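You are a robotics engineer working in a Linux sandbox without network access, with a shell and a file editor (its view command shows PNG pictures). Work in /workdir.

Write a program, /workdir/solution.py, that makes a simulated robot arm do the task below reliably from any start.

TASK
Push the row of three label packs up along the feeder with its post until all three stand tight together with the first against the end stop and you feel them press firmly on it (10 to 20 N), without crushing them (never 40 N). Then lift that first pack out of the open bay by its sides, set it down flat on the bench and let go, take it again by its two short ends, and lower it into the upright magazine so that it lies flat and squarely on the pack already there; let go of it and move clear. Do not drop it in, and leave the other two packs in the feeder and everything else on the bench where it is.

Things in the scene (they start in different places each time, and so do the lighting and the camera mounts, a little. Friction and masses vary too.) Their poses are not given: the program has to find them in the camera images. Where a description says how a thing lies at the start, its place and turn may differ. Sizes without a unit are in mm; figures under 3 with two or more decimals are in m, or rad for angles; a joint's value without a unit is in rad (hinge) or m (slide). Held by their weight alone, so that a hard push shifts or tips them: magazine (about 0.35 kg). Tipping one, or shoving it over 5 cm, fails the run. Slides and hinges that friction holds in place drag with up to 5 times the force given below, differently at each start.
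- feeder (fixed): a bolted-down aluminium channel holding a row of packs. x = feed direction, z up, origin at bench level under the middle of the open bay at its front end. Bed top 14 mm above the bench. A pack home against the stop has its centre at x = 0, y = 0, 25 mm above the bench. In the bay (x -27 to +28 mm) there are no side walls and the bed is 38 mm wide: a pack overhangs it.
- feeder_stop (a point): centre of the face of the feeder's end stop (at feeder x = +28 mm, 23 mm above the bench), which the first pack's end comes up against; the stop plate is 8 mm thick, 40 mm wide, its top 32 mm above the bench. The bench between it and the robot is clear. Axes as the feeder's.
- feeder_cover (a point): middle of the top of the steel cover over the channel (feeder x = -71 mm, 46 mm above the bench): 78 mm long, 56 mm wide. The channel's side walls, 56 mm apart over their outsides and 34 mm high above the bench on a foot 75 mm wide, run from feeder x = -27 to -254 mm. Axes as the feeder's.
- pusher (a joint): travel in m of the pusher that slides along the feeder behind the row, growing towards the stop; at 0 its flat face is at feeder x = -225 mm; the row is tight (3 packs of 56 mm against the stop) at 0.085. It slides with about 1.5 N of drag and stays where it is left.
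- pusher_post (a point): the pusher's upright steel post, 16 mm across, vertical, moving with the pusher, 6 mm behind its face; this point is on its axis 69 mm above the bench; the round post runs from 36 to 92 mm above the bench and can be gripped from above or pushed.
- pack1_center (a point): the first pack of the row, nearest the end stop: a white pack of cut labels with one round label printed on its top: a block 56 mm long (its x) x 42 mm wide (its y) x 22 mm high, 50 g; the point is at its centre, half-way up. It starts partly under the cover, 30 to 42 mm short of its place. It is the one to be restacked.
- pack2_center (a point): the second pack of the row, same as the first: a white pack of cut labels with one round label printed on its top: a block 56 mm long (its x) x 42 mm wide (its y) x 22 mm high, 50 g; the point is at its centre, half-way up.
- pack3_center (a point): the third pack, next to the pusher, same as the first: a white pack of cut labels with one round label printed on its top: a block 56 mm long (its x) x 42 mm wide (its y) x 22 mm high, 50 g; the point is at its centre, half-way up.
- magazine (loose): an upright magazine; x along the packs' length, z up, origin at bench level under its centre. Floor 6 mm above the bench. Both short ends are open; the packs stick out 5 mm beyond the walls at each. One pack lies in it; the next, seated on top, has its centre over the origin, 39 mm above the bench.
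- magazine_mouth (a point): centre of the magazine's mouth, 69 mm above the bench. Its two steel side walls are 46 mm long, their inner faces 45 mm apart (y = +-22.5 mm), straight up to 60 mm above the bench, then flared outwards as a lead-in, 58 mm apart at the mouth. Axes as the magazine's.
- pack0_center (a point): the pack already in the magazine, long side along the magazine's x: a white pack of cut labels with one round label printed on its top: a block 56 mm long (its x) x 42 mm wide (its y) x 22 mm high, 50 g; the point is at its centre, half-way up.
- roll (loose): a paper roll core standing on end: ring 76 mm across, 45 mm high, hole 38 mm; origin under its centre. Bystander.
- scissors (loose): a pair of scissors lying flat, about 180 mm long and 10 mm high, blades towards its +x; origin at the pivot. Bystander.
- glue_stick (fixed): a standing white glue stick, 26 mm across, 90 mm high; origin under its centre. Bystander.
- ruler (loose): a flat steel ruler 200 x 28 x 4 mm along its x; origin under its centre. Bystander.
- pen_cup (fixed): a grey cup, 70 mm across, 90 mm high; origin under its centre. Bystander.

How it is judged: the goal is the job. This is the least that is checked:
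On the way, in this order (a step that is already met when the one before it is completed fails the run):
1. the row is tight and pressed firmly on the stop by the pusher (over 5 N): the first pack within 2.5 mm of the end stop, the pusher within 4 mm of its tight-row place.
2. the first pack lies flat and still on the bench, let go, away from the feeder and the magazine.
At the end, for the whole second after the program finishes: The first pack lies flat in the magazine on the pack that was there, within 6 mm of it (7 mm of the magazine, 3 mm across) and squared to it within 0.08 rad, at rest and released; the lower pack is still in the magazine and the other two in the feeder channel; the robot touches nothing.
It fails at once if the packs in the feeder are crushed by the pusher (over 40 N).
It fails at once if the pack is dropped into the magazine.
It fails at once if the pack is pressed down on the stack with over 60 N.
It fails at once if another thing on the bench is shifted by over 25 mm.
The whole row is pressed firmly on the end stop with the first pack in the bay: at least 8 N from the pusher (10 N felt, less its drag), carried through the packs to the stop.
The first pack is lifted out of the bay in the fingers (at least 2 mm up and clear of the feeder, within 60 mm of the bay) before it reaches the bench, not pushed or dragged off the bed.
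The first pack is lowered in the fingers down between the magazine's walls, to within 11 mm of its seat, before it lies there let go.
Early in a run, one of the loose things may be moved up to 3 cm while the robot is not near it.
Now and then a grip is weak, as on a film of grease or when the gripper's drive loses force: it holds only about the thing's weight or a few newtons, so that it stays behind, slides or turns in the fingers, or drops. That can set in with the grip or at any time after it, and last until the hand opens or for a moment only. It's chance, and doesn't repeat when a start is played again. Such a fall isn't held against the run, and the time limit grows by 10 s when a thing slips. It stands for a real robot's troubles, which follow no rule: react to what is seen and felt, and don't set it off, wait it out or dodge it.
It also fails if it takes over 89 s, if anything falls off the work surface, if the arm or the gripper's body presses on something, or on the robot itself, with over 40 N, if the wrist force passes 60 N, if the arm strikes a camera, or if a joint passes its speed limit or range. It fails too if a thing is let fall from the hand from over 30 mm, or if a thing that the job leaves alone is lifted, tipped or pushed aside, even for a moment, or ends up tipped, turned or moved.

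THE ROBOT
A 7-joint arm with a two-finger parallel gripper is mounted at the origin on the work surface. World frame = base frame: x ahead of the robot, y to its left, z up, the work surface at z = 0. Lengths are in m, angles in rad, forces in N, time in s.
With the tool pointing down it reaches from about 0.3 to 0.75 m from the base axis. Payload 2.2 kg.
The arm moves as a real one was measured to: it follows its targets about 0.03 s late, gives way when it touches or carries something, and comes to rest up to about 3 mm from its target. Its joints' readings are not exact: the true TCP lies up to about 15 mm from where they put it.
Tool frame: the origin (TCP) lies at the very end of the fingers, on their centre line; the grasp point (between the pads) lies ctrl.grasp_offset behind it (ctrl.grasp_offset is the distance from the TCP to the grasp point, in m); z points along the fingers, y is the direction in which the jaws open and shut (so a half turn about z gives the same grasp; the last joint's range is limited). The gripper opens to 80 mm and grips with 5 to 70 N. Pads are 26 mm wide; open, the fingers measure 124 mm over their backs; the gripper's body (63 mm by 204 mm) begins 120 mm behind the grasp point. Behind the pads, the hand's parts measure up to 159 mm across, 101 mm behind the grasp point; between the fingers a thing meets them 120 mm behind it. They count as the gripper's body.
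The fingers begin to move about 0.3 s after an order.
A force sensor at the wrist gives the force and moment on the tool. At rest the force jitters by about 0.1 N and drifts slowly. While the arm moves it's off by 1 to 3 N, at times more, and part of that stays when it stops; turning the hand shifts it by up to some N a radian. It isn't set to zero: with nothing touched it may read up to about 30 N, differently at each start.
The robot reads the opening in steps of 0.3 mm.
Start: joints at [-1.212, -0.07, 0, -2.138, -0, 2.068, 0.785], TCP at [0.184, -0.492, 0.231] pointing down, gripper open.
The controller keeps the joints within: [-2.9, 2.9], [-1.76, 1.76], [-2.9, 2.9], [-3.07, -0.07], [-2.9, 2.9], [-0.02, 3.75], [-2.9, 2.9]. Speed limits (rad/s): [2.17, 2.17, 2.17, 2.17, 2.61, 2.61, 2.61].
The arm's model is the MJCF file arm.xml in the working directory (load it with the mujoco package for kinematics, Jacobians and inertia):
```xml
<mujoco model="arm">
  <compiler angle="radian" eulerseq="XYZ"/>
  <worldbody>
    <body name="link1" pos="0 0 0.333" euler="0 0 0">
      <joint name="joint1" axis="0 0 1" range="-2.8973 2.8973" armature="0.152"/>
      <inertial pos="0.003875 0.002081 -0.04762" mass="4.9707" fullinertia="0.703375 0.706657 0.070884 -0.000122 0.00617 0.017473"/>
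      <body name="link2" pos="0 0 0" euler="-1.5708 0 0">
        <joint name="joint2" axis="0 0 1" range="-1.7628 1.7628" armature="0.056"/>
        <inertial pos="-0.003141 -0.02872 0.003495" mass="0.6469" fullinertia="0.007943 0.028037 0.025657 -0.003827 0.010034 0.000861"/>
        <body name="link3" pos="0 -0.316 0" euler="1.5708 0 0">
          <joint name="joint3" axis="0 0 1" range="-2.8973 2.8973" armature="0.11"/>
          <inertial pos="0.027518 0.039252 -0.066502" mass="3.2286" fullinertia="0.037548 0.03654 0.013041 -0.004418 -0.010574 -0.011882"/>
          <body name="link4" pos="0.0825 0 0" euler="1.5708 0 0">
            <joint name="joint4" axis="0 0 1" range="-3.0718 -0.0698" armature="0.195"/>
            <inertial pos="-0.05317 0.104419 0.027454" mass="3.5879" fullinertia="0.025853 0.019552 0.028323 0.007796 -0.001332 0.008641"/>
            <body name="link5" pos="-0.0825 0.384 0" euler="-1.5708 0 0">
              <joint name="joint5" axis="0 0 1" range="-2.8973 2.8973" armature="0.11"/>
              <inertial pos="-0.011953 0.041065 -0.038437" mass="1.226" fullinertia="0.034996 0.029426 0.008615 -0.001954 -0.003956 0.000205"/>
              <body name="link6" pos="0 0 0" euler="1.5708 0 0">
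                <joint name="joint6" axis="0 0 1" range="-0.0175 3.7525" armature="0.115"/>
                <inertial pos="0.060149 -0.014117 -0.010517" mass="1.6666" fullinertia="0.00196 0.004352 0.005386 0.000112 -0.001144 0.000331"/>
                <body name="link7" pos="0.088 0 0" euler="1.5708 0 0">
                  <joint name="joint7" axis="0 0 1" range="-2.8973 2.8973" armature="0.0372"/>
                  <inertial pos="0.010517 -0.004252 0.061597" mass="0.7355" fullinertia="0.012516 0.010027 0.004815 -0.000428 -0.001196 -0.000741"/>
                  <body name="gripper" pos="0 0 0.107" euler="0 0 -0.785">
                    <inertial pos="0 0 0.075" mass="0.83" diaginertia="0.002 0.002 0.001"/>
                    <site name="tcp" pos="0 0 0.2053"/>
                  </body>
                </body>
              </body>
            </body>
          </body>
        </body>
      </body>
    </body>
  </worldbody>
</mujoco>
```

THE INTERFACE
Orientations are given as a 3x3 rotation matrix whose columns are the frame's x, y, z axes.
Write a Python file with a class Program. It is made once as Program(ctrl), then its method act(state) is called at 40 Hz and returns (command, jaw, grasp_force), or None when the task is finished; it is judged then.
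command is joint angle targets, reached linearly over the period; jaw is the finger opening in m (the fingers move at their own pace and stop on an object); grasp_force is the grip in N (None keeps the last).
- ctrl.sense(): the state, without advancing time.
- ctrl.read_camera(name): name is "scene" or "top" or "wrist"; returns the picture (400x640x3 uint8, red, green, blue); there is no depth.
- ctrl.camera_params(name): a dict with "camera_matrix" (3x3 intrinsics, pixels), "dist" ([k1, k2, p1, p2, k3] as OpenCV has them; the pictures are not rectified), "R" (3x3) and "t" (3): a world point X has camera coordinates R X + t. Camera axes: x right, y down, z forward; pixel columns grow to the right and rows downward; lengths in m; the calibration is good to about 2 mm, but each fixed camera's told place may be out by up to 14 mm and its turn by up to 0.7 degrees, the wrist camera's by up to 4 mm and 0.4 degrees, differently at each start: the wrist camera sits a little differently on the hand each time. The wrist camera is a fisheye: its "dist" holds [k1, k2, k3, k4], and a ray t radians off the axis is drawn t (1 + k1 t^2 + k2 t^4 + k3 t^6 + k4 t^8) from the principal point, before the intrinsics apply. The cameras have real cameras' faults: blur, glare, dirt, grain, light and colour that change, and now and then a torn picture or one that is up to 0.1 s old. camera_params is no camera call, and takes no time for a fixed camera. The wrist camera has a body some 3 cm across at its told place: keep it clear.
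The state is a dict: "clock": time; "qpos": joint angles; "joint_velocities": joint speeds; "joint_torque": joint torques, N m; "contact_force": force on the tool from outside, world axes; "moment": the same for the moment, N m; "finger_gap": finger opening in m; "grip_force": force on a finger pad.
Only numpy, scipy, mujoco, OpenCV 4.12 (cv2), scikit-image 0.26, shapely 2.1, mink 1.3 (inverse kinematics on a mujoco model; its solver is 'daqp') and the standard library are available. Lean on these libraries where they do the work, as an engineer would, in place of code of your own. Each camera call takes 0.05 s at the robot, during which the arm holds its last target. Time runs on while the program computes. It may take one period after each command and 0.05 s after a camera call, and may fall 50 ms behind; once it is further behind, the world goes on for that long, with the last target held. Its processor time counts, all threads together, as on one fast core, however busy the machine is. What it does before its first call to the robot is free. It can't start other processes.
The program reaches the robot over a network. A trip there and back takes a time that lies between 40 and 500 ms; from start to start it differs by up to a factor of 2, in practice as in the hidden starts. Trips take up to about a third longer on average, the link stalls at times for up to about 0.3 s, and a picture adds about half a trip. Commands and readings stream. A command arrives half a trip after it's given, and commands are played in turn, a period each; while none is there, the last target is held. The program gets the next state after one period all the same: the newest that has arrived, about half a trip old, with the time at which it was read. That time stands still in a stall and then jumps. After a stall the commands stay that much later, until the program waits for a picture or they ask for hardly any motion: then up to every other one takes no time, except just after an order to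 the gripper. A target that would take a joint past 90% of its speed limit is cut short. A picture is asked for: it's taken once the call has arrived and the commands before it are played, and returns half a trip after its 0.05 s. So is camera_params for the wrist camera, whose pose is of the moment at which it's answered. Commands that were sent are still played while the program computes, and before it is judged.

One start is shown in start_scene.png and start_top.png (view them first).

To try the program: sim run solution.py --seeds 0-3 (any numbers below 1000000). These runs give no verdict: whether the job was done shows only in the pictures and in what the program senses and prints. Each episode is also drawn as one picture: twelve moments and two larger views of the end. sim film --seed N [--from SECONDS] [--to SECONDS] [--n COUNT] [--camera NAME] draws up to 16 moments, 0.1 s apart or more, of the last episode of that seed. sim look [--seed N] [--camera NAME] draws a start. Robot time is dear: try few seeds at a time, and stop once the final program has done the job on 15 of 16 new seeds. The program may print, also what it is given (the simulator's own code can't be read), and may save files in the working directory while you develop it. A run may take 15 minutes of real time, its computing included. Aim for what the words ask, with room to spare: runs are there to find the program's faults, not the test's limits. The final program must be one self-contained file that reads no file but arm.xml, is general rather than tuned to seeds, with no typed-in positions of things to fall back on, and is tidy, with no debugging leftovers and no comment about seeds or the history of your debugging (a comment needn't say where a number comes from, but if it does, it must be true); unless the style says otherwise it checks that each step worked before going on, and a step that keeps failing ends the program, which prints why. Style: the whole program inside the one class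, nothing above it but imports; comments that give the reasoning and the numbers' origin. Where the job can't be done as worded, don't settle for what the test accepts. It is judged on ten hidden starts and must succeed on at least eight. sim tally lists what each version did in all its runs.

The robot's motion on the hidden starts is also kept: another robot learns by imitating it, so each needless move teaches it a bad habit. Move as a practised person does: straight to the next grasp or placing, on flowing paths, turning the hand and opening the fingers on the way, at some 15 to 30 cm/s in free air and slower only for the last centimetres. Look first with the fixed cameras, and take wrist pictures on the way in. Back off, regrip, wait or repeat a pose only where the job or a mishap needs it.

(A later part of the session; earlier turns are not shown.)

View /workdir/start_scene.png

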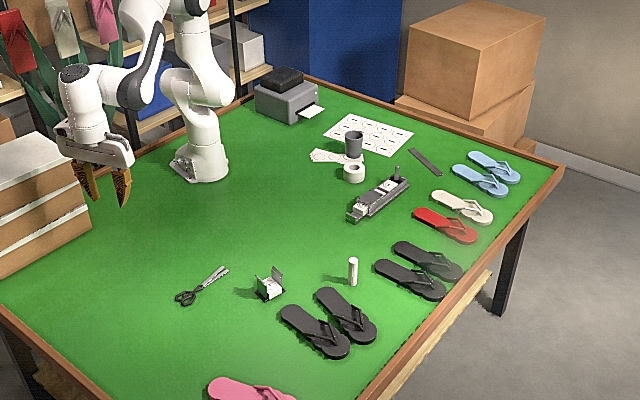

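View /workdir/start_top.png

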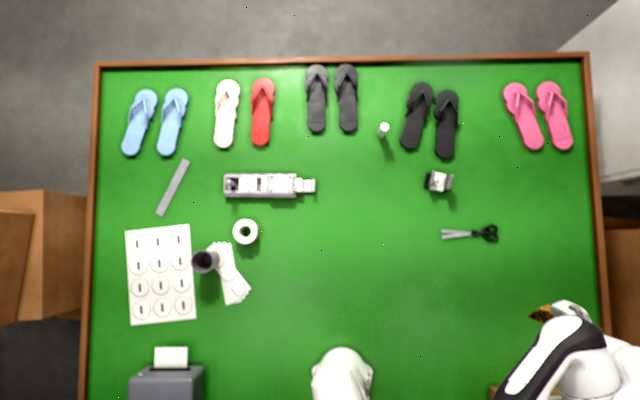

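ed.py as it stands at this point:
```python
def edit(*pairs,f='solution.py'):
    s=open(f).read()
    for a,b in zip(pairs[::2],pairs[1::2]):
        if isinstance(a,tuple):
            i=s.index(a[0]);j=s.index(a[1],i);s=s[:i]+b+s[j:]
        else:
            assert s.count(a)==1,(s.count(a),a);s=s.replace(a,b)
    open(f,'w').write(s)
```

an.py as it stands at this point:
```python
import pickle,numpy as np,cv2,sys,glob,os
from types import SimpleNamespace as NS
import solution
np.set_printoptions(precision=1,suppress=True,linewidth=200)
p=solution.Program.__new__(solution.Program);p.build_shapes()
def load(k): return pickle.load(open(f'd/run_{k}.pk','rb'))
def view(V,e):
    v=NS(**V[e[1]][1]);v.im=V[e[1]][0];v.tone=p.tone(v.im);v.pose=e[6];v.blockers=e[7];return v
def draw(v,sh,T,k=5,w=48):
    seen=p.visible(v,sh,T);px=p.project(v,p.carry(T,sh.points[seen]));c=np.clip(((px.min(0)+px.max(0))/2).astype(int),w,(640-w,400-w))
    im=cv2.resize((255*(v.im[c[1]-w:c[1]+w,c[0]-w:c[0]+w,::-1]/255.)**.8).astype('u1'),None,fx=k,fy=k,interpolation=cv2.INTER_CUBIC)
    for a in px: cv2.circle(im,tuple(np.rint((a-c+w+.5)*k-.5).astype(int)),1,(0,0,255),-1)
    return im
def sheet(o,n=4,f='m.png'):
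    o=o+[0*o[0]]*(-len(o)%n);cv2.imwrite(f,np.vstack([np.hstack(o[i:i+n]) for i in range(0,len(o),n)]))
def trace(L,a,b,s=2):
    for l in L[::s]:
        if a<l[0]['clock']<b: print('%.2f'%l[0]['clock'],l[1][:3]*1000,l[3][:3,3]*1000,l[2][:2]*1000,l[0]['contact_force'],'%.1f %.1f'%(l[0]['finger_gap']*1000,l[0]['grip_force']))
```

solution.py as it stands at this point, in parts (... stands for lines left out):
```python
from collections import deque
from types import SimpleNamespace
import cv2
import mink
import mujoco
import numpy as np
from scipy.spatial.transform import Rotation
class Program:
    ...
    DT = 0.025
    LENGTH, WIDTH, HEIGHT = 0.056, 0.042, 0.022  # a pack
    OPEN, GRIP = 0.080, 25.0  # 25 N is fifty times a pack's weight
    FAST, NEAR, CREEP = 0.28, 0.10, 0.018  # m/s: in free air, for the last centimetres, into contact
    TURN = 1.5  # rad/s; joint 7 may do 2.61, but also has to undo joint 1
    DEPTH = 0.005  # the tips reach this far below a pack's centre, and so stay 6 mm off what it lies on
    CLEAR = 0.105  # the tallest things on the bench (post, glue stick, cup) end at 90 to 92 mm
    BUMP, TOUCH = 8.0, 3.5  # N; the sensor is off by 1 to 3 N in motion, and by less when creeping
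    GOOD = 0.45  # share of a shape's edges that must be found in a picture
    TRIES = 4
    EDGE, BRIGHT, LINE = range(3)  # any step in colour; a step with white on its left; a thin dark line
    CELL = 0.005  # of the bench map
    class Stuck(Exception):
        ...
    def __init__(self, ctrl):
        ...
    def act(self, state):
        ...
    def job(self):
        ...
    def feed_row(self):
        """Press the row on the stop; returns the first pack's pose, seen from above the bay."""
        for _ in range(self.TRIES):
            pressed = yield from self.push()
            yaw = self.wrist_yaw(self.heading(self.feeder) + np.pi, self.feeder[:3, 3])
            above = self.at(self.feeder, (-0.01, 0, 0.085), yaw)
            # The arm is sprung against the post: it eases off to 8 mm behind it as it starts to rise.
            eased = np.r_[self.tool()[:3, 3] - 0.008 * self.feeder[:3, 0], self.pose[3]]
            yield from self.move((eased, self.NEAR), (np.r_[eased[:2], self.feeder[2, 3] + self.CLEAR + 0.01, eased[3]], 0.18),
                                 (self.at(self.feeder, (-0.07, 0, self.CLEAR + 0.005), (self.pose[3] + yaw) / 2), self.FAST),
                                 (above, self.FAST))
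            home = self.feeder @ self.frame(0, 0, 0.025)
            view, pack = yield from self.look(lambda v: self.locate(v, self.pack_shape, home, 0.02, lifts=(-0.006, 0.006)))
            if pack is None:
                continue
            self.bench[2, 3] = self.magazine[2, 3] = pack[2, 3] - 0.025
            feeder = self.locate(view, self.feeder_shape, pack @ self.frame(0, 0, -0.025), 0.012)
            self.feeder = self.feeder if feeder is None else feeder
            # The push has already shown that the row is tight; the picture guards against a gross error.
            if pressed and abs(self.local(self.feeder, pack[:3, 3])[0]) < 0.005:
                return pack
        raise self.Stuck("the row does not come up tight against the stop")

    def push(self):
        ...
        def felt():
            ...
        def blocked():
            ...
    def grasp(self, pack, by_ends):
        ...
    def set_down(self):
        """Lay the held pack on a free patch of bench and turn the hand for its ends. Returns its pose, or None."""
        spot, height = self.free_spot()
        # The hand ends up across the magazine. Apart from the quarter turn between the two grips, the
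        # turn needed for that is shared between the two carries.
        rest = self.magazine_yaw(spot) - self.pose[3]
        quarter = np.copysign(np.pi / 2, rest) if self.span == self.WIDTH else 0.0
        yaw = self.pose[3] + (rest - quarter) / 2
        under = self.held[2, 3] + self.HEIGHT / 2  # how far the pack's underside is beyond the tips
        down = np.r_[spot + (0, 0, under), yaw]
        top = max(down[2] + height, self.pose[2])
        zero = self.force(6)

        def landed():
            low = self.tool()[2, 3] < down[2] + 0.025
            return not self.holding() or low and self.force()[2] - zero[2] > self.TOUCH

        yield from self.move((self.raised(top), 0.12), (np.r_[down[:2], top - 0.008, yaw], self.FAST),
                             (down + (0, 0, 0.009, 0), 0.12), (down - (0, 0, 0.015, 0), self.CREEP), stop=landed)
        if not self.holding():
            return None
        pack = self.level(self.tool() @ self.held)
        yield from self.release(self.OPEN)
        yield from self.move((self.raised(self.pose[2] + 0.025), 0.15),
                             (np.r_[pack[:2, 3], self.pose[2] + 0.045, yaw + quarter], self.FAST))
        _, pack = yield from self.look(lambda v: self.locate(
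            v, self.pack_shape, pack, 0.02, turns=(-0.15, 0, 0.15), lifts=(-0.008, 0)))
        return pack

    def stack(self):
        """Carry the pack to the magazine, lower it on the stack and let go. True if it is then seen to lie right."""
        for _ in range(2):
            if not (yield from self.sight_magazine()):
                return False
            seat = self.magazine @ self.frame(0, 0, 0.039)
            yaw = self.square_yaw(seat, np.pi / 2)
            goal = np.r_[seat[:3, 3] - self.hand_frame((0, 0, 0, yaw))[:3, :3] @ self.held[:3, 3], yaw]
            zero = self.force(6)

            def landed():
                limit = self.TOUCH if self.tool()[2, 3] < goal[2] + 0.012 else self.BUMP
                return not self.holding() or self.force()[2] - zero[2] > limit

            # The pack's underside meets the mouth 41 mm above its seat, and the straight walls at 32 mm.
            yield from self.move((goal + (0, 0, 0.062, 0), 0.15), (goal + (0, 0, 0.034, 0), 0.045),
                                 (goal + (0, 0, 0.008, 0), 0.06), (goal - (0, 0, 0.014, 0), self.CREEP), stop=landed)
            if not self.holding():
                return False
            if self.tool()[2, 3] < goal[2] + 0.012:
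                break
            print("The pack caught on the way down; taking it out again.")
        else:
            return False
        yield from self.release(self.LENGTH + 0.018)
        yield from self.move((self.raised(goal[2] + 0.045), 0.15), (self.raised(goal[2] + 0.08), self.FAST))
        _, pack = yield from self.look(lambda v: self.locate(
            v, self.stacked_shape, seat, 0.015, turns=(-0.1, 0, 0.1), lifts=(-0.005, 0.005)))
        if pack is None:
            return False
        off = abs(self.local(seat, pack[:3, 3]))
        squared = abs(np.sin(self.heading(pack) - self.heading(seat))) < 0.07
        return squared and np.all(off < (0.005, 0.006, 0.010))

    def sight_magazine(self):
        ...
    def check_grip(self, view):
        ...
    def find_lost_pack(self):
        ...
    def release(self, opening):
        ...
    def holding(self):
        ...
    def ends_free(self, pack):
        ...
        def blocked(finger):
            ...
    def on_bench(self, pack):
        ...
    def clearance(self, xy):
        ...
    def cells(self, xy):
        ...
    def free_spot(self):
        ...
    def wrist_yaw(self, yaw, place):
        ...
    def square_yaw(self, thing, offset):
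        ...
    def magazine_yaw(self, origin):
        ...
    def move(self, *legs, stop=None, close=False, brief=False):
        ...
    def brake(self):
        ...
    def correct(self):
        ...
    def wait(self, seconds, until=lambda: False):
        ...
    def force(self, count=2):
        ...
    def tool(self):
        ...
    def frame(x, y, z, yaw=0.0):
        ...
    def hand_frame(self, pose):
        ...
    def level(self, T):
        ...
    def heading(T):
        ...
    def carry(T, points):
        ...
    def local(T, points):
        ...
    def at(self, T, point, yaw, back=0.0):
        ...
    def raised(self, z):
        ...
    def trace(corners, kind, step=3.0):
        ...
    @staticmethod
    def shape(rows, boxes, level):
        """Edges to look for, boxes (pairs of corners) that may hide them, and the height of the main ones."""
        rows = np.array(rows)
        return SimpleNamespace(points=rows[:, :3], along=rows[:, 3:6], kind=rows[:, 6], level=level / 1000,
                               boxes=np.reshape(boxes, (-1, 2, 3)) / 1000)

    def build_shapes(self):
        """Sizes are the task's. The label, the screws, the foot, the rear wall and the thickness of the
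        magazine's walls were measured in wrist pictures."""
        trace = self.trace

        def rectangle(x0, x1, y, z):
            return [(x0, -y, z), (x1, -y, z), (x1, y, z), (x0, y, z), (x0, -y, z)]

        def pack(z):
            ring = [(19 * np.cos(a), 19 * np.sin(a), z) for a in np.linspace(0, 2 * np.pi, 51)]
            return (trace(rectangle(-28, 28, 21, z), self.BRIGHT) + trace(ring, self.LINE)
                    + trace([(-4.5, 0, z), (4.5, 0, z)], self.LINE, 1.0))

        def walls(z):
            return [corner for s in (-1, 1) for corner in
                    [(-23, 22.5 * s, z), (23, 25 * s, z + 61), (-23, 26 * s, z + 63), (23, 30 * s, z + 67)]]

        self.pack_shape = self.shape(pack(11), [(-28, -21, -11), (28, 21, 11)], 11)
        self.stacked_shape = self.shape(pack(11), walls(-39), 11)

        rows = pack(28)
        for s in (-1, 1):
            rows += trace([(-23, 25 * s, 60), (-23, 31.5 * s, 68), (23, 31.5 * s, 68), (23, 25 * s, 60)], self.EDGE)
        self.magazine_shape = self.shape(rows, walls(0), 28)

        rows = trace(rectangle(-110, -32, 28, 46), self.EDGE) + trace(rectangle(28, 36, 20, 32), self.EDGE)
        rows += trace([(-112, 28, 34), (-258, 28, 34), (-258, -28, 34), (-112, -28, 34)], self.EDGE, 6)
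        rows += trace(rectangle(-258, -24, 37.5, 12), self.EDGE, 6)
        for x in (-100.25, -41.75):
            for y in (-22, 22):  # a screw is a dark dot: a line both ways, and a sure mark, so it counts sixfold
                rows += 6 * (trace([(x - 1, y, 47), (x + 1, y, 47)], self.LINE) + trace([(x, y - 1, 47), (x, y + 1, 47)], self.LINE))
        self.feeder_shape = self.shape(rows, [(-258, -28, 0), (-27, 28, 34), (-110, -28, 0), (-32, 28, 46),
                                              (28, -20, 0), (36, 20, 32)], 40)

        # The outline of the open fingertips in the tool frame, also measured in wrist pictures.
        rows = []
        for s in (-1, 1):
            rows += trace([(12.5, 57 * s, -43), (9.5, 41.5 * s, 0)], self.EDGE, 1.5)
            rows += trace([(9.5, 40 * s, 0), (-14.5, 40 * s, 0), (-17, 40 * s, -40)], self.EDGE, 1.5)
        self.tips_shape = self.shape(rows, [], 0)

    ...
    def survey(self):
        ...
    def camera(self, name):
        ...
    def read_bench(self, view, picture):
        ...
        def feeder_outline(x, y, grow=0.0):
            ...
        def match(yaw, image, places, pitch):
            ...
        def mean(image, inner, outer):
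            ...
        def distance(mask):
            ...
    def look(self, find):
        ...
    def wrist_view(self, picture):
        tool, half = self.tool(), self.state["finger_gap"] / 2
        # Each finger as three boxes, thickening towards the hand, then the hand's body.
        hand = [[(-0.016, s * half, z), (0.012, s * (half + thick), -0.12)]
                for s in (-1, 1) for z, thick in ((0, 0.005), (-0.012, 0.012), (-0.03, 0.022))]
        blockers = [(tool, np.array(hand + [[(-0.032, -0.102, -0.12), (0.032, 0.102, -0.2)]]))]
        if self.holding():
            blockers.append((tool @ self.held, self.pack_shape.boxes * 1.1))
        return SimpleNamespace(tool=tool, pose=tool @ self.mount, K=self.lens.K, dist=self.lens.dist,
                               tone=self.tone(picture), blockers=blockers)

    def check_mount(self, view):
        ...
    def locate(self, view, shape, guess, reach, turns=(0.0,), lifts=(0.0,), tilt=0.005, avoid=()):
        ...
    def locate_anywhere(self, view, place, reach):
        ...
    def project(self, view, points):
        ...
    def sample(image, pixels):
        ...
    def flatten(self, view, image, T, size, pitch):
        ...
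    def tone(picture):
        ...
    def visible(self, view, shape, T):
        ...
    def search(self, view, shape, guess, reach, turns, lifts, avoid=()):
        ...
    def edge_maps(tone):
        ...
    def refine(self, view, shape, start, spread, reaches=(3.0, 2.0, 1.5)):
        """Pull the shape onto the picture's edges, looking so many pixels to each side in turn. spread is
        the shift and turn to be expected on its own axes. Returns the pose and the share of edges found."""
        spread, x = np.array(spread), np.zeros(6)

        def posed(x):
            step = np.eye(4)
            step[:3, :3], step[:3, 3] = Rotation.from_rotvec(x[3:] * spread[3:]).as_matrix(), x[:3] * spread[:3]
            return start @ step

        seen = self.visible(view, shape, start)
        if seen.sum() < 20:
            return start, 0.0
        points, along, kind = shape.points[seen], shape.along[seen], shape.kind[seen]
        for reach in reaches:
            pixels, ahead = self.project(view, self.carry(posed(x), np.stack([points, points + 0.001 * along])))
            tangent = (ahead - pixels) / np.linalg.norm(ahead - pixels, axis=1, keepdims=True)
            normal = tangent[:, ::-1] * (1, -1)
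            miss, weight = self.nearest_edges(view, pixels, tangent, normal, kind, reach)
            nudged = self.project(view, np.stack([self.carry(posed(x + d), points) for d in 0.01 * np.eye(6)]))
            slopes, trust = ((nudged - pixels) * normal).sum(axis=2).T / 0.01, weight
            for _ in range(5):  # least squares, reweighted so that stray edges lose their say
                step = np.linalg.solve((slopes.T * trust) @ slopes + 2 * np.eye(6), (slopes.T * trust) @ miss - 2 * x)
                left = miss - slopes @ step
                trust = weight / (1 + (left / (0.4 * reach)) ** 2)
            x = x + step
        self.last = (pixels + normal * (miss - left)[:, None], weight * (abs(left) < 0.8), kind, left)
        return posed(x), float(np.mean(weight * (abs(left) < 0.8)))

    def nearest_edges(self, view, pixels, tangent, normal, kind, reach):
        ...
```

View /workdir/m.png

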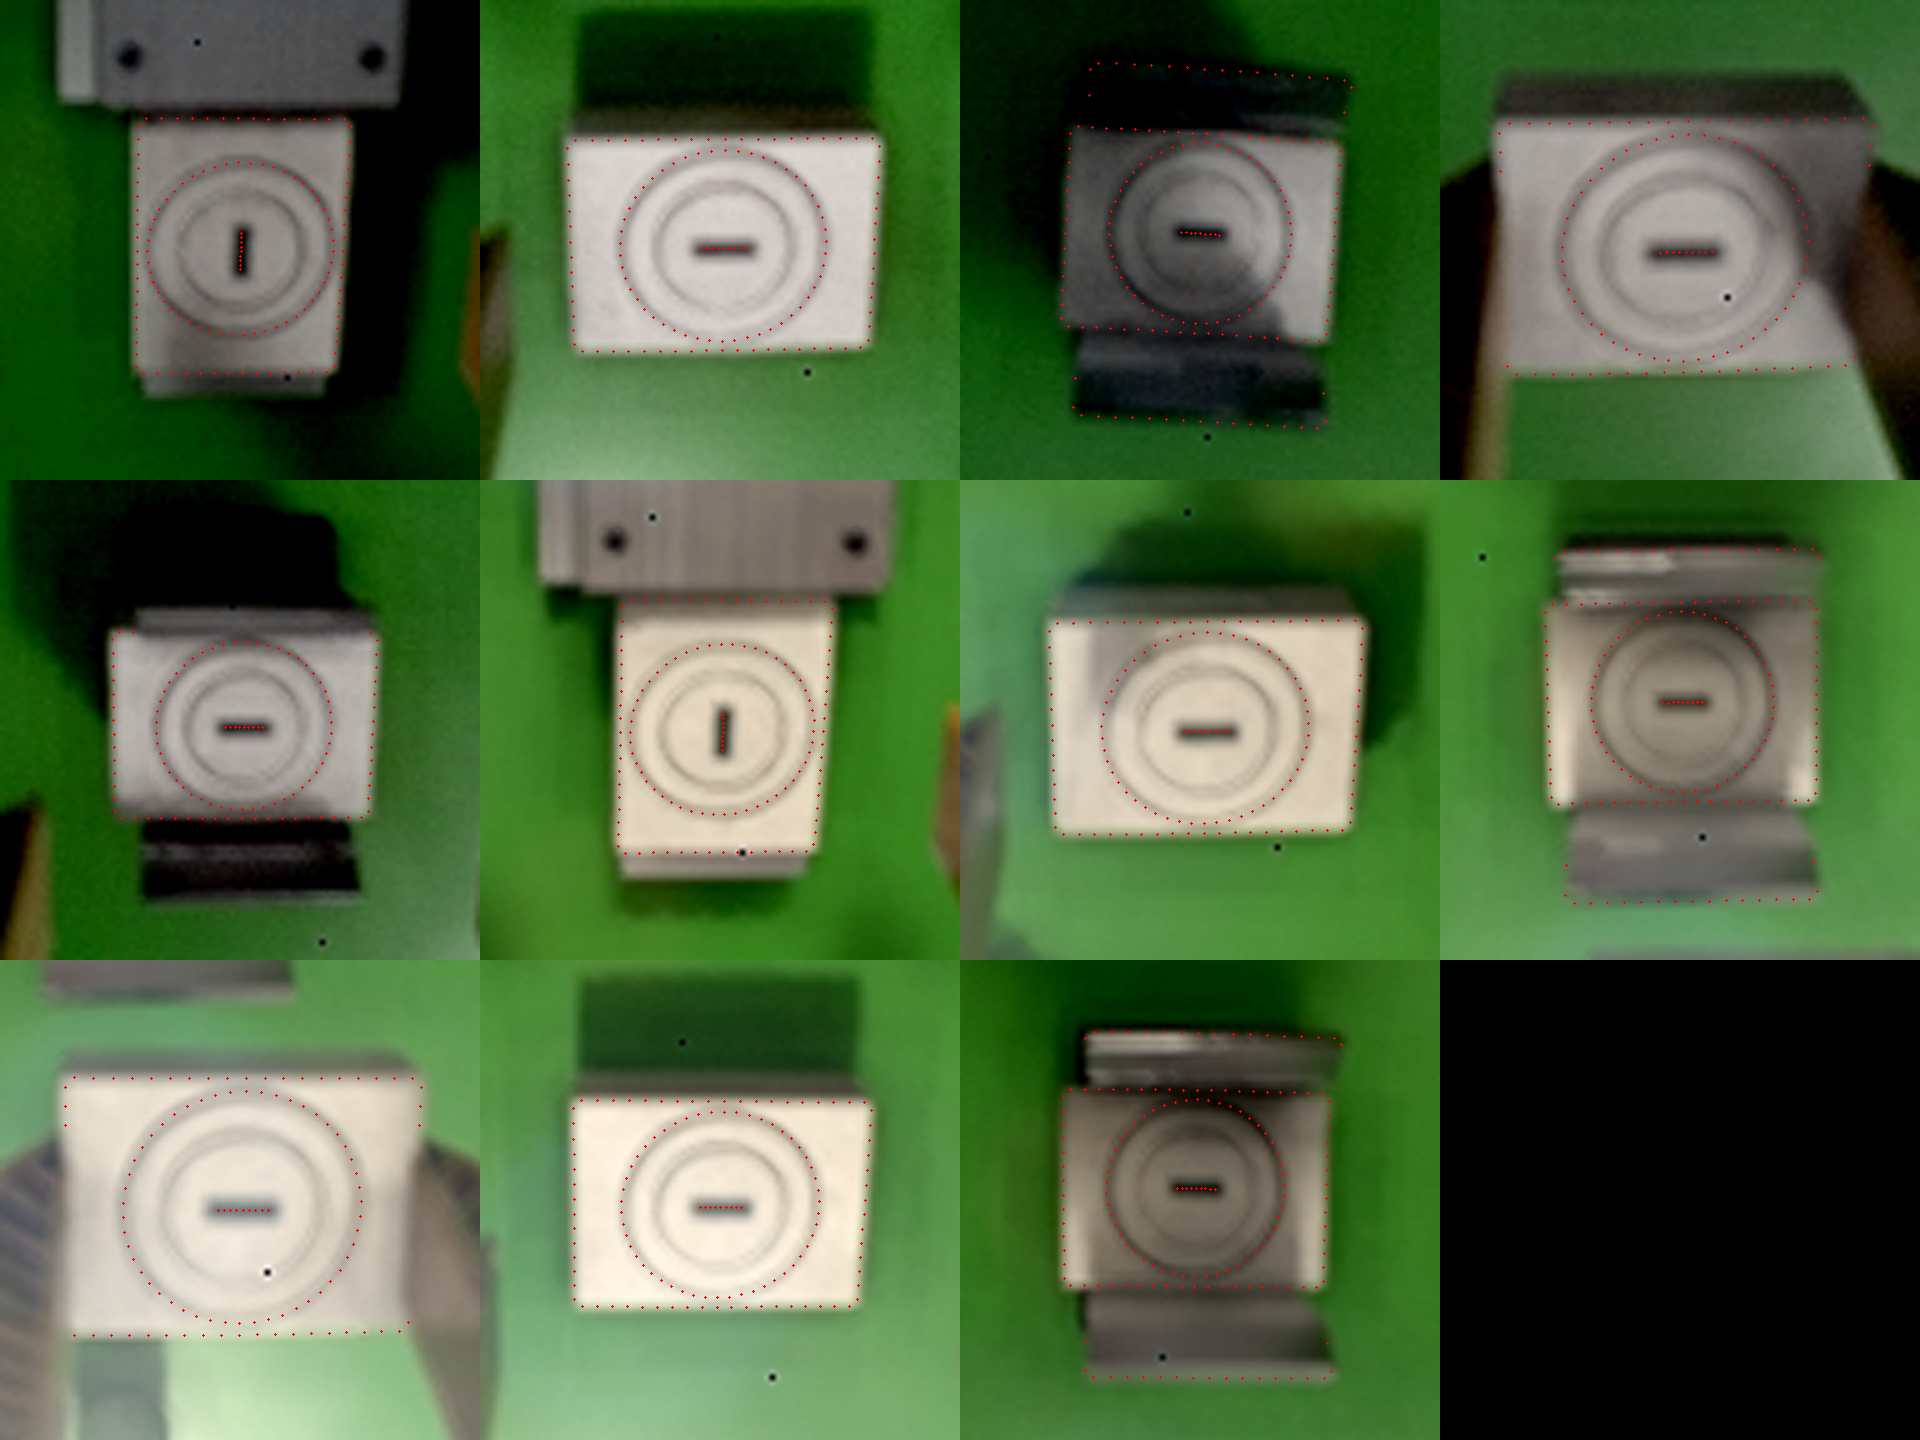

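```bash
cd /workdir; cat > e2.py <<'E'
from ed import edit
edit(
"spread, x = np.array(spread), np.zeros(6)","spread, x = np.array(spread), np.zeros(7)",
"x[3:] * spread[3:]","x[3:6] * spread[3:]",
('''            nudged = self''','''                left = miss'''),
'''            nudged = self.project(view, np.stack([self.carry(posed(x + d), points) for d in 0.01 * np.eye(7)[:6]]))
            # The seventh unknown is how far white bleeds over its edges, which would else pass for nearness.
            bleed = -0.5 * (kind == self.BRIGHT)
            slopes, miss, trust = np.c_[((nudged - pixels) * normal).sum(axis=2).T / 0.01, bleed], miss - bleed * x[6], weight
            for _ in range(5):  # least squares, reweighted so that stray edges lose their say
                step = np.linalg.solve((slopes.T * trust) @ slopes + 0.3 * np.eye(7), (slopes.T * trust) @ miss - 0.3 * x)
''',
"kind, left)\n","kind, left, x[6]/2)\n",
('''            ring = [(19''','''        def walls'''),
'''            rows = trace(rectangle(-28, 28, 21, z), self.BRIGHT) + trace([(-4.5, 0, z), (4.5, 0, z)], self.LINE, 1.0)
            for radius, count in ((R1, 48), (R2, 24)):
                turns = np.linspace(0, 2 * np.pi, count + 1)
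                rows += [[radius * np.cos(a) / 1000, radius * np.sin(a) / 1000, z / 1000, -np.sin(a), np.cos(a), 0, self.LINE]
                         for a in turns[1:]]
            return rows

''',"def build_shapes(self):","def build_shapes(self, R1=19, R2=12.8):",
'''self.state["finger_gap"] / 2
''','''self.state["finger_gap"] / 2 + 0.002  # the pads give a little
''')
E
python e2.py; cat > t6.py <<'E'
from an import *
S=[]
for k in(399935,418215):
    L,V,E=load(k)
    for e in E[1:]:
        if e[0] in('pack_shape','stacked_shape'):
            v=view(V,e);T,b=v.blockers[0];b=b.copy();b[:6,:,1]+=np.sign(b[:6,:,1])*.002;v.blockers=[(T,b)]+v.blockers[1:];S.append((v,e))
for R1,R2 in[(19,12.8),(18.8,12.8)]:
  p.build_shapes(R1,R2);print(R1,R2)
  for v,e in S:
    sh=getattr(p,e[0]);T=p.level(e[5]);o=[]
    for tilt in(.005,.1):
        T,q=p.refine(v,sh,T,(.01,.01,.01,tilt,.005,.1),(2,1.5,1.5));px,ok,kind,left,b=p.last
        o+=[p.local(v.tool,T[:3,3])*1000,'z %.1f roll %.2f b %.2f q %.2f'%(T[2,3]*1000,T[2,1],b,q)]
    r=np.linalg.norm(sh.points[p.visible(v,sh,T)][:,:2],axis=1)*1000
    try:o+=['%.2f'%np.median(left[(kind==2)&(abs(r-R)<.01)]) for R in(R1,R2)]
    except:pass
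    print('HELD' if 'tilt' in e[4] else '    ',*o)
E
python t6.py
```

```text
19 12.8
     [-13.7   5.3  59.6] z 20.3 roll 0.00 b 0.39 q 0.83 [-13.7   5.5  59.7] z 20.2 roll 0.03 b 0.36 q 0.86 -0.24 0.25
     [-6.1 -3.5 40.2] z 6.4 roll 0.00 b 0.79 q 0.91 [-5.7 -3.5 39.9] z 6.7 roll 0.02 b 0.85 q 0.90 0.01 0.26
HELD [-1.5  0.5 -3. ] z 105.3 roll -0.00 b 0.77 q 0.68 [-2.   0.5 -2.3] z 104.5 roll -0.02 b 0.77 q 0.69 -0.21 0.27
     [-1.8 -0.1 81.6] z 34.6 roll -0.00 b 0.45 q 0.81 [-1.  -0.2 80.8] z 35.4 roll -0.06 b 0.46 q 0.81 -0.24 0.25
     [-15.7   8.1  61.6] z 18.0 roll 0.00 b 0.55 q 0.82 [-15.6   8.4  61.6] z 18.0 roll 0.04 b 0.52 q 0.83 -0.02 0.24
     [-7.  -4.4 38.7] z 6.6 roll 0.00 b 0.81 q 0.90 [-6.8 -4.4 38.5] z 6.8 roll 0.01 b 0.83 q 0.89 -0.00 0.26
HELD [-2.4  0.7  3.1] z 97.2 roll -0.00 b 0.11 q 0.41 [-3.6  0.9  4.1] z 96.2 roll -0.14 b 0.53 q 0.69
     [-1.7  0.4 53.5] z 4.1 roll 0.00 b 0.92 q 0.90 [-1.7  0.4 53.5] z 4.0 roll 0.01 b 0.93 q 0.90 -0.01 0.25
HELD [-2.3  0.9 -1. ] z 106.9 roll -0.00 b 0.81 q 0.72 [-3.2  1.   0.2] z 105.7 roll -0.05 b 0.73 q 0.78
HELD [-2.5  0.9 -0.6] z 106.0 roll -0.00 b 0.84 q 0.70 [-3.2  1.   0.2] z 105.2 roll -0.03 b 0.90 q 0.79
     [ 0.3 -0.3 44.8] z 5.0 roll 0.00 b 0.82 q 0.87 [ 0.5 -0.3 44.8] z 5.1 roll 0.02 b 0.88 q 0.87 -0.03 0.24
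HELD [-2.3  0.9 -1. ] z 106.8 roll -0.00 b 0.85 q 0.70 [-3.2  1.   0.1] z 105.7 roll -0.04 b 0.85 q 0.79
HELD [-2.7  0.9 -0.6] z 105.9 roll -0.00 b 0.89 q 0.70 [-3.3  1.  -0. ] z 105.3 roll -0.03 b 0.82 q 0.74
     [ 1.6 -0.1 44.4] z 5.8 roll 0.00 b 1.10 q 0.70 [ 1.6 -0.  44.5] z 5.7 roll 0.01 b 1.11 q 0.68 -0.01 0.26
HELD [-2.8  0.9  1.9] z 104.8 roll -0.00 b 0.85 q 0.76 [-4.   1.1  3.4] z 103.3 roll -0.05 b 0.69 q 0.79 -0.07 0.23
     [ 0.7  0.3 49. ] z 4.4 roll 0.00 b 0.92 q 0.89 [ 0.7  0.3 49. ] z 4.4 roll 0.01 b 0.94 q 0.89 -0.02 0.24
HELD [-1.8  0.9 -1. ] z 106.4 roll -0.00 b 0.93 q 0.71 [-2.8  1.   0.3] z 105.2 roll -0.05 b 0.82 q 0.77
     [ 0.6  0.3 45.6] z 4.7 roll 0.00 b 0.88 q 0.87 [ 0.8  0.2 45.4] z 4.9 roll 0.01 b 0.90 q 0.87 -0.01 0.25
HELD [-2.1  0.9 -1. ] z 107.0 roll -0.00 b 0.84 q 0.71 [-2.9  1.  -0.1] z 106.1 roll -0.04 b 0.74 q 0.77
HELD [-2.4  1.  -0.7] z 106.0 roll -0.00 b 0.90 q 0.71 [-3.   1.   0.1] z 105.2 roll -0.03 b 0.87 q 0.78
     [ 1.4 -0.1 45.1] z 5.1 roll 0.00 b 0.84 q 0.90 [ 1.8 -0.2 44.6] z 5.6 roll 0.03 b 0.89 q 0.89 -0.04 0.23
HELD [-2.   0.9 -0.8] z 107.1 roll -0.00 b 0.87 q 0.72 [-2.8  1.  -0. ] z 106.4 roll -0.04 b 0.72 q 0.74
HELD [-2.2  0.9 -0.7] z 106.1 roll -0.00 b 0.92 q 0.76 [-2.7  1.  -0.1] z 105.5 roll -0.03 b 0.83 q 0.79 -0.01 0.24
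     [ 1.5 -0.1 45.1] z 5.1 roll 0.00 b 0.96 q 0.87 [ 1.8 -0.1 44.8] z 5.4 roll 0.02 b 0.99 q 0.87 -0.01 0.26
18.8 12.8
     [-12.8   5.   57.5] z 22.4 roll 0.00 b 0.24 q 0.85 [-13.    5.4  57.9] z 22.0 roll 0.03 b 0.25 q 0.86 -0.21 0.28
     [-5.5 -3.6 38.7] z 7.9 roll 0.00 b 0.62 q 0.91 [-5.1 -3.6 38.2] z 8.4 roll 0.02 b 0.65 q 0.91 -0.04 0.37
HELD [-0.7  0.3 -4.6] z 106.8 roll 0.00 b 0.72 q 0.72 [-0.8  0.4 -4.4] z 106.7 roll -0.00 b 0.75 q 0.74 -0.17 0.48
     [-1.3 -0.2 80.2] z 36.0 roll -0.00 b 0.34 q 0.80 [-0.7 -0.3 79.5] z 36.8 roll -0.04 b 0.35 q 0.81 -0.25 0.25
     [-14.8   7.8  59.5] z 20.1 roll 0.00 b 0.45 q 0.82 [-14.8   8.1  59.5] z 20.0 roll 0.04 b 0.40 q 0.83 -0.21 0.27
     [-6.3 -4.6 37.1] z 8.2 roll 0.00 b 0.62 q 0.89 [-6.3 -4.5 37.2] z 8.1 roll 0.00 b 0.65 q 0.90 -0.04 0.47
HELD [-4.9  1.   5.9] z 94.4 roll -0.00 b 0.52 q 0.39 [-3.5  0.8  3.1] z 97.3 roll -0.18 b 0.49 q 0.80
     [-1.   0.2 51.5] z 6.1 roll 0.00 b 0.74 q 0.90 [-1.   0.2 51.7] z 5.9 roll 0.00 b 0.75 q 0.90 -0.09 0.29
HELD [-1.6  0.8 -2.3] z 108.3 roll -0.00 b 0.78 q 0.79 [-2.4  0.9 -1.4] z 107.4 roll -0.05 b 0.55 q 0.78 -0.13 0.31
HELD [-1.8  0.8 -2.1] z 107.4 roll -0.00 b 0.79 q 0.77 [-2.5  0.9 -1.1] z 106.5 roll -0.04 b 0.66 q 0.78 -0.02 0.27
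     [ 1.  -0.4 43.1] z 6.8 roll 0.00 b 0.63 q 0.89 [ 1.1 -0.4 43.1] z 6.8 roll 0.02 b 0.70 q 0.88 -0.13 0.25
HELD [-1.7  0.8 -2.4] z 108.2 roll -0.00 b 0.70 q 0.73 [-2.6  0.9 -1.2] z 107.0 roll -0.04 b 0.65 q 0.78
HELD [-2.   0.8 -2. ] z 107.3 roll -0.00 b 0.81 q 0.75 [-2.5  0.8 -1.5] z 106.8 roll -0.03 b 0.65 q 0.76 -0.00 0.29
     [ 2.2 -0.2 42.6] z 7.6 roll -0.00 b 0.89 q 0.70 [ 2.2 -0.2 42.8] z 7.4 roll 0.00 b 0.89 q 0.70 -0.02 0.25
HELD [-2.3  0.8  0.7] z 106.0 roll -0.00 b 0.74 q 0.79 [-3.2  0.9  1.7] z 105.0 roll -0.05 b 0.55 q 0.82
     [ 1.4  0.1 47. ] z 6.3 roll 0.00 b 0.71 q 0.91 [ 1.4  0.1 47. ] z 6.3 roll 0.00 b 0.73 q 0.91 -0.12 0.38
HELD [-1.1  0.8 -2.3] z 107.8 roll -0.00 b 0.80 q 0.76 [-1.8  0.9 -1.6] z 107.0 roll -0.04 b 0.72 q 0.78
     [ 1.2  0.1 43.7] z 6.6 roll 0.00 b 0.70 q 0.90 [ 1.3  0.1 43.8] z 6.4 roll 0.00 b 0.73 q 0.90 -0.23 0.27
HELD [-1.4  0.8 -2.4] z 108.3 roll -0.00 b 0.75 q 0.77 [-2.1  0.8 -1.7] z 107.7 roll -0.04 b 0.60 q 0.78 -0.11 0.30
HELD [-1.6  0.8 -2.2] z 107.5 roll -0.00 b 0.82 q 0.79 [-2.5  0.9 -1.2] z 106.5 roll -0.04 b 0.59 q 0.74
     [ 2.1 -0.3 43.2] z 6.9 roll 0.00 b 0.62 q 0.90 [ 2.3 -0.3 43. ] z 7.2 roll 0.02 b 0.71 q 0.90 -0.23 0.26
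HELD [-1.3  0.7 -2.3] z 108.7 roll -0.00 b 0.76 q 0.74 [-1.9  0.8 -1.7] z 108.0 roll -0.04 b 0.63 q 0.78 -0.02 0.38
HELD [-1.5  0.8 -2.1] z 107.5 roll -0.00 b 0.77 q 0.81 [-2.2  0.8 -1.3] z 106.7 roll -0.04 b 0.56 q 0.74 -0.11 0.30
     [ 2.2 -0.2 43.3] z 6.9 roll 0.00 b 0.72 q 0.87 [ 2.2 -0.3 43.4] z 6.8 roll 0.01 b 0.80 q 0.87 -0.03 0.29
```

```bash
cd /workdir; cat > t7.py <<'E'
from an import *
np.set_printoptions(precision=3)
def w(L,t0,a,b,s=1):
    z=[l for l in L if t0-.2<l[0]['clock']<t0];F0=np.mean([l[0]['contact_force'] for l in z],0);M0=np.mean([l[0]['moment'] for l in z],0)
    for l in L[::s]:
        if a<l[0]['clock']<b:
            R=l[3][:3,:3];print('%.2f z %.1f'%(l[0]['clock'],l[3][2,3]*1000),(R.T@(l[0]['contact_force']-F0)).round(1),R.T@(l[0]['moment']-M0))
    print()
L,V,E=load(399935);w(L,4.7,8.5,9,5);w(L,20.6,22.85,23.2)
L,V,E=load(418215);w(L,26.2,27.3,27.9);w(L,38.7,39.9,40.3);w(L,72.3,73.5,73.9)
E
python t7.py
```

```text
8.62 z 57.9 [ -1.2 -16.5  -6.3] [ 4.967 -0.357 -0.052]
8.74 z 57.9 [ -1.1 -16.8  -6.3] [ 5.09  -0.338 -0.059]
8.86 z 57.8 [ -1.2 -17.2  -6.2] [ 5.195 -0.355 -0.057]
8.99 z 57.8 [ -1.1 -17.7  -6.1] [ 5.273 -0.349 -0.053]

22.88 z 35.6 [-0.   0.1 -0.5] [ 0.006 -0.003 -0.004]
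22.90 z 35.1 [ 0.1 -0.  -0.5] [ 0.011  0.013 -0.006]
22.93 z 34.7 [-0.   0.1 -0.5] [ 0.003  0.004 -0.001]
22.95 z 34.2 [-0.6  0.7 -4.8] [-0.043 -0.15   0.02 ]
22.98 z 34.1 [-1.1  1.6 -6. ] [-0.372 -0.402 -0.003]
23.00 z 34.2 [-0.1  0.6 -3.2] [-0.1   -0.089 -0.012]
23.02 z 34.1 [-0.5  1.7 -5.4] [-0.343 -0.202 -0.001]
23.05 z 34.1 [-0.7  1.5 -5. ] [-0.329 -0.205 -0.011]
23.07 z 34.1 [-0.8  1.6 -6.4] [-0.378 -0.207 -0.008]
23.09 z 34.1 [-0.7  1.8 -6. ] [-0.379 -0.231 -0.003]
23.12 z 34.1 [-0.7  1.8 -6.2] [-0.386 -0.224 -0.003]
23.14 z 34.1 [-0.8  1.7 -6.2] [-0.374 -0.235 -0.01 ]
23.18 z 34.1 [-0.6  1.5 -4.5] [-0.34  -0.219 -0.003]

27.31 z 76.4 [-0.1  0.1 -0.2] [-0.004  0.003  0.003]
27.33 z 75.3 [-0.   0.3 -0.2] [ 0.004 -0.003  0.003]
27.36 z 74.1 [-0.6  0.2  0.1] [0.007 0.001 0.002]
27.38 z 72.8 [-0.4  0.5  0. ] [ 0.     0.016 -0.004]
27.41 z 71.6 [ 0.   0.7 -0.4] [0.009 0.002 0.004]
27.43 z 70.3 [ 0.2  0.9 -0.5] [-0.004  0.006 -0.01 ]
27.46 z 68.9 [0.3 0.3 0.3] [ 0.001 -0.002 -0.001]
27.48 z 67.5 [ 0.3 -0.3  0. ] [ 0.001 -0.007 -0.01 ]
27.51 z 66.1 [-0.2  0.2 -1.1] [-0.034 -0.032  0.   ]
27.53 z 64.8 [-1.7  1.7 -5.8] [-0.463 -0.466  0.036]
27.56 z 64.1 [-1.   2.2 -7.7] [-0.722 -0.174  0.05 ]
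27.58 z 63.7 [-1.1  2.3 -8.4] [-0.763 -0.084  0.056]
27.61 z 63.6 [-1.1  2.2 -9.2] [-0.71  -0.173  0.057]
27.63 z 63.6 [-1.1  2.2 -9.6] [-0.725 -0.168  0.051]
27.66 z 63.4 [ -1.5   2.3 -10.9] [-0.715 -0.278  0.048]
27.68 z 62.9 [ -2.3   2.3 -12.5] [-0.802 -0.439  0.062]
27.71 z 62.3 [ -2.9   2.8 -14.6] [-0.951 -0.49   0.071]
27.73 z 61.7 [-2.8 -0.7 -3.5] [ 0.207 -0.522 -0.   ]
27.76 z 60.2 [-1.3 -0.3 -2.7] [ 0.1   -0.161  0.027]
27.78 z 57.8 [ 0.4 -0.7 -1.5] [ 0.044 -0.02   0.005]
27.81 z 55.0 [ 1.4 -0.   0.2] [-0.002  0.008 -0.017]
27.83 z 52.2 [0.7 1.  1.4] [-0.033  0.005 -0.005]
27.86 z 50.0 [0.1 1.  2.3] [-0.037 -0.007 -0.005]
27.88 z 48.5 [-0.7  0.3  2.1] [ 0.012 -0.373  0.014]

39.92 z 75.8 [ 0.1  0.4 -0.3] [ 0.012 -0.004  0.007]
39.94 z 74.6 [-0.3  0.4 -0.6] [-0.003  0.002  0.009]
39.97 z 73.4 [-0.2  0.2 -0.4] [-0.005 -0.001  0.004]
39.99 z 72.1 [-0.2  0.2 -0.3] [-0.001  0.011  0.003]
40.02 z 70.8 [ 0.1  0.3 -0.9] [0.004 0.006 0.002]
40.04 z 69.5 [ 0.3  0.8 -0.7] [-0.003 -0.004 -0.004]
40.07 z 68.1 [ 0.3  0.3 -0.7] [0.006 0.007 0.006]
40.09 z 66.7 [ 0.1  0.3 -0.5] [-0.     0.005  0.006]
40.12 z 65.3 [-1.6  1.2 -4.8] [-0.231 -0.43   0.032]
40.14 z 64.4 [-1.2  1.7 -7.1] [-0.621 -0.284  0.047]
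40.17 z 63.8 [-1.   2.5 -8.1] [-0.789 -0.089  0.074]
40.19 z 63.7 [-1.2  2.  -9. ] [-0.708 -0.13   0.055]
40.22 z 63.6 [-1.1  2.1 -9.6] [-0.711 -0.159  0.064]
40.24 z 63.5 [ -1.4   2.2 -10.5] [-0.703 -0.186  0.061]
40.27 z 63.1 [ -2.    2.2 -11.8] [-0.746 -0.366  0.055]
40.29 z 62.6 [ -2.6   2.8 -13.3] [-0.874 -0.46   0.072]

73.52 z 73.5 [-0.2  0.1 -0.9] [-0.005  0.007 -0.001]
73.54 z 72.2 [ 0.  -0.3 -0.7] [-0.001 -0.001  0.002]
73.57 z 70.9 [-0.5 -0.4 -0.7] [-0.    -0.004 -0.   ]
73.59 z 69.5 [-0.1 -0.2 -0.3] [-0.002  0.005  0.006]
73.62 z 68.2 [-0.3 -0.2  0.1] [-0.003  0.017  0.003]
73.64 z 66.7 [-0.4  0.1  0.1] [ 0.003 -0.001 -0.009]
73.67 z 65.4 [-1.9  0.8 -4.3] [-0.253 -0.42   0.03 ]
73.69 z 64.4 [-1.5  2.  -6.7] [-0.582 -0.262  0.05 ]
73.72 z 63.9 [-0.8  2.4 -7.8] [-0.73  -0.072  0.073]
73.74 z 63.7 [-1.2  2.2 -8.5] [-0.686 -0.137  0.059]
73.77 z 63.6 [-1.3  2.1 -9.2] [-0.667 -0.174  0.051]
73.79 z 63.4 [ -1.5   2.2 -10. ] [-0.676 -0.198  0.054]
73.82 z 63.1 [ -2.    2.3 -11.3] [-0.698 -0.362  0.051]
73.84 z 62.5 [ -2.    2.9 -13.5] [-0.824 -0.424  0.064]
73.87 z 61.9 [ -2.2   3.6 -14.9] [-0.961 -0.413  0.073]
73.89 z 61.2 [-0.1 -1.4 -3.6] [ 0.285 -0.048  0.01 ]
```

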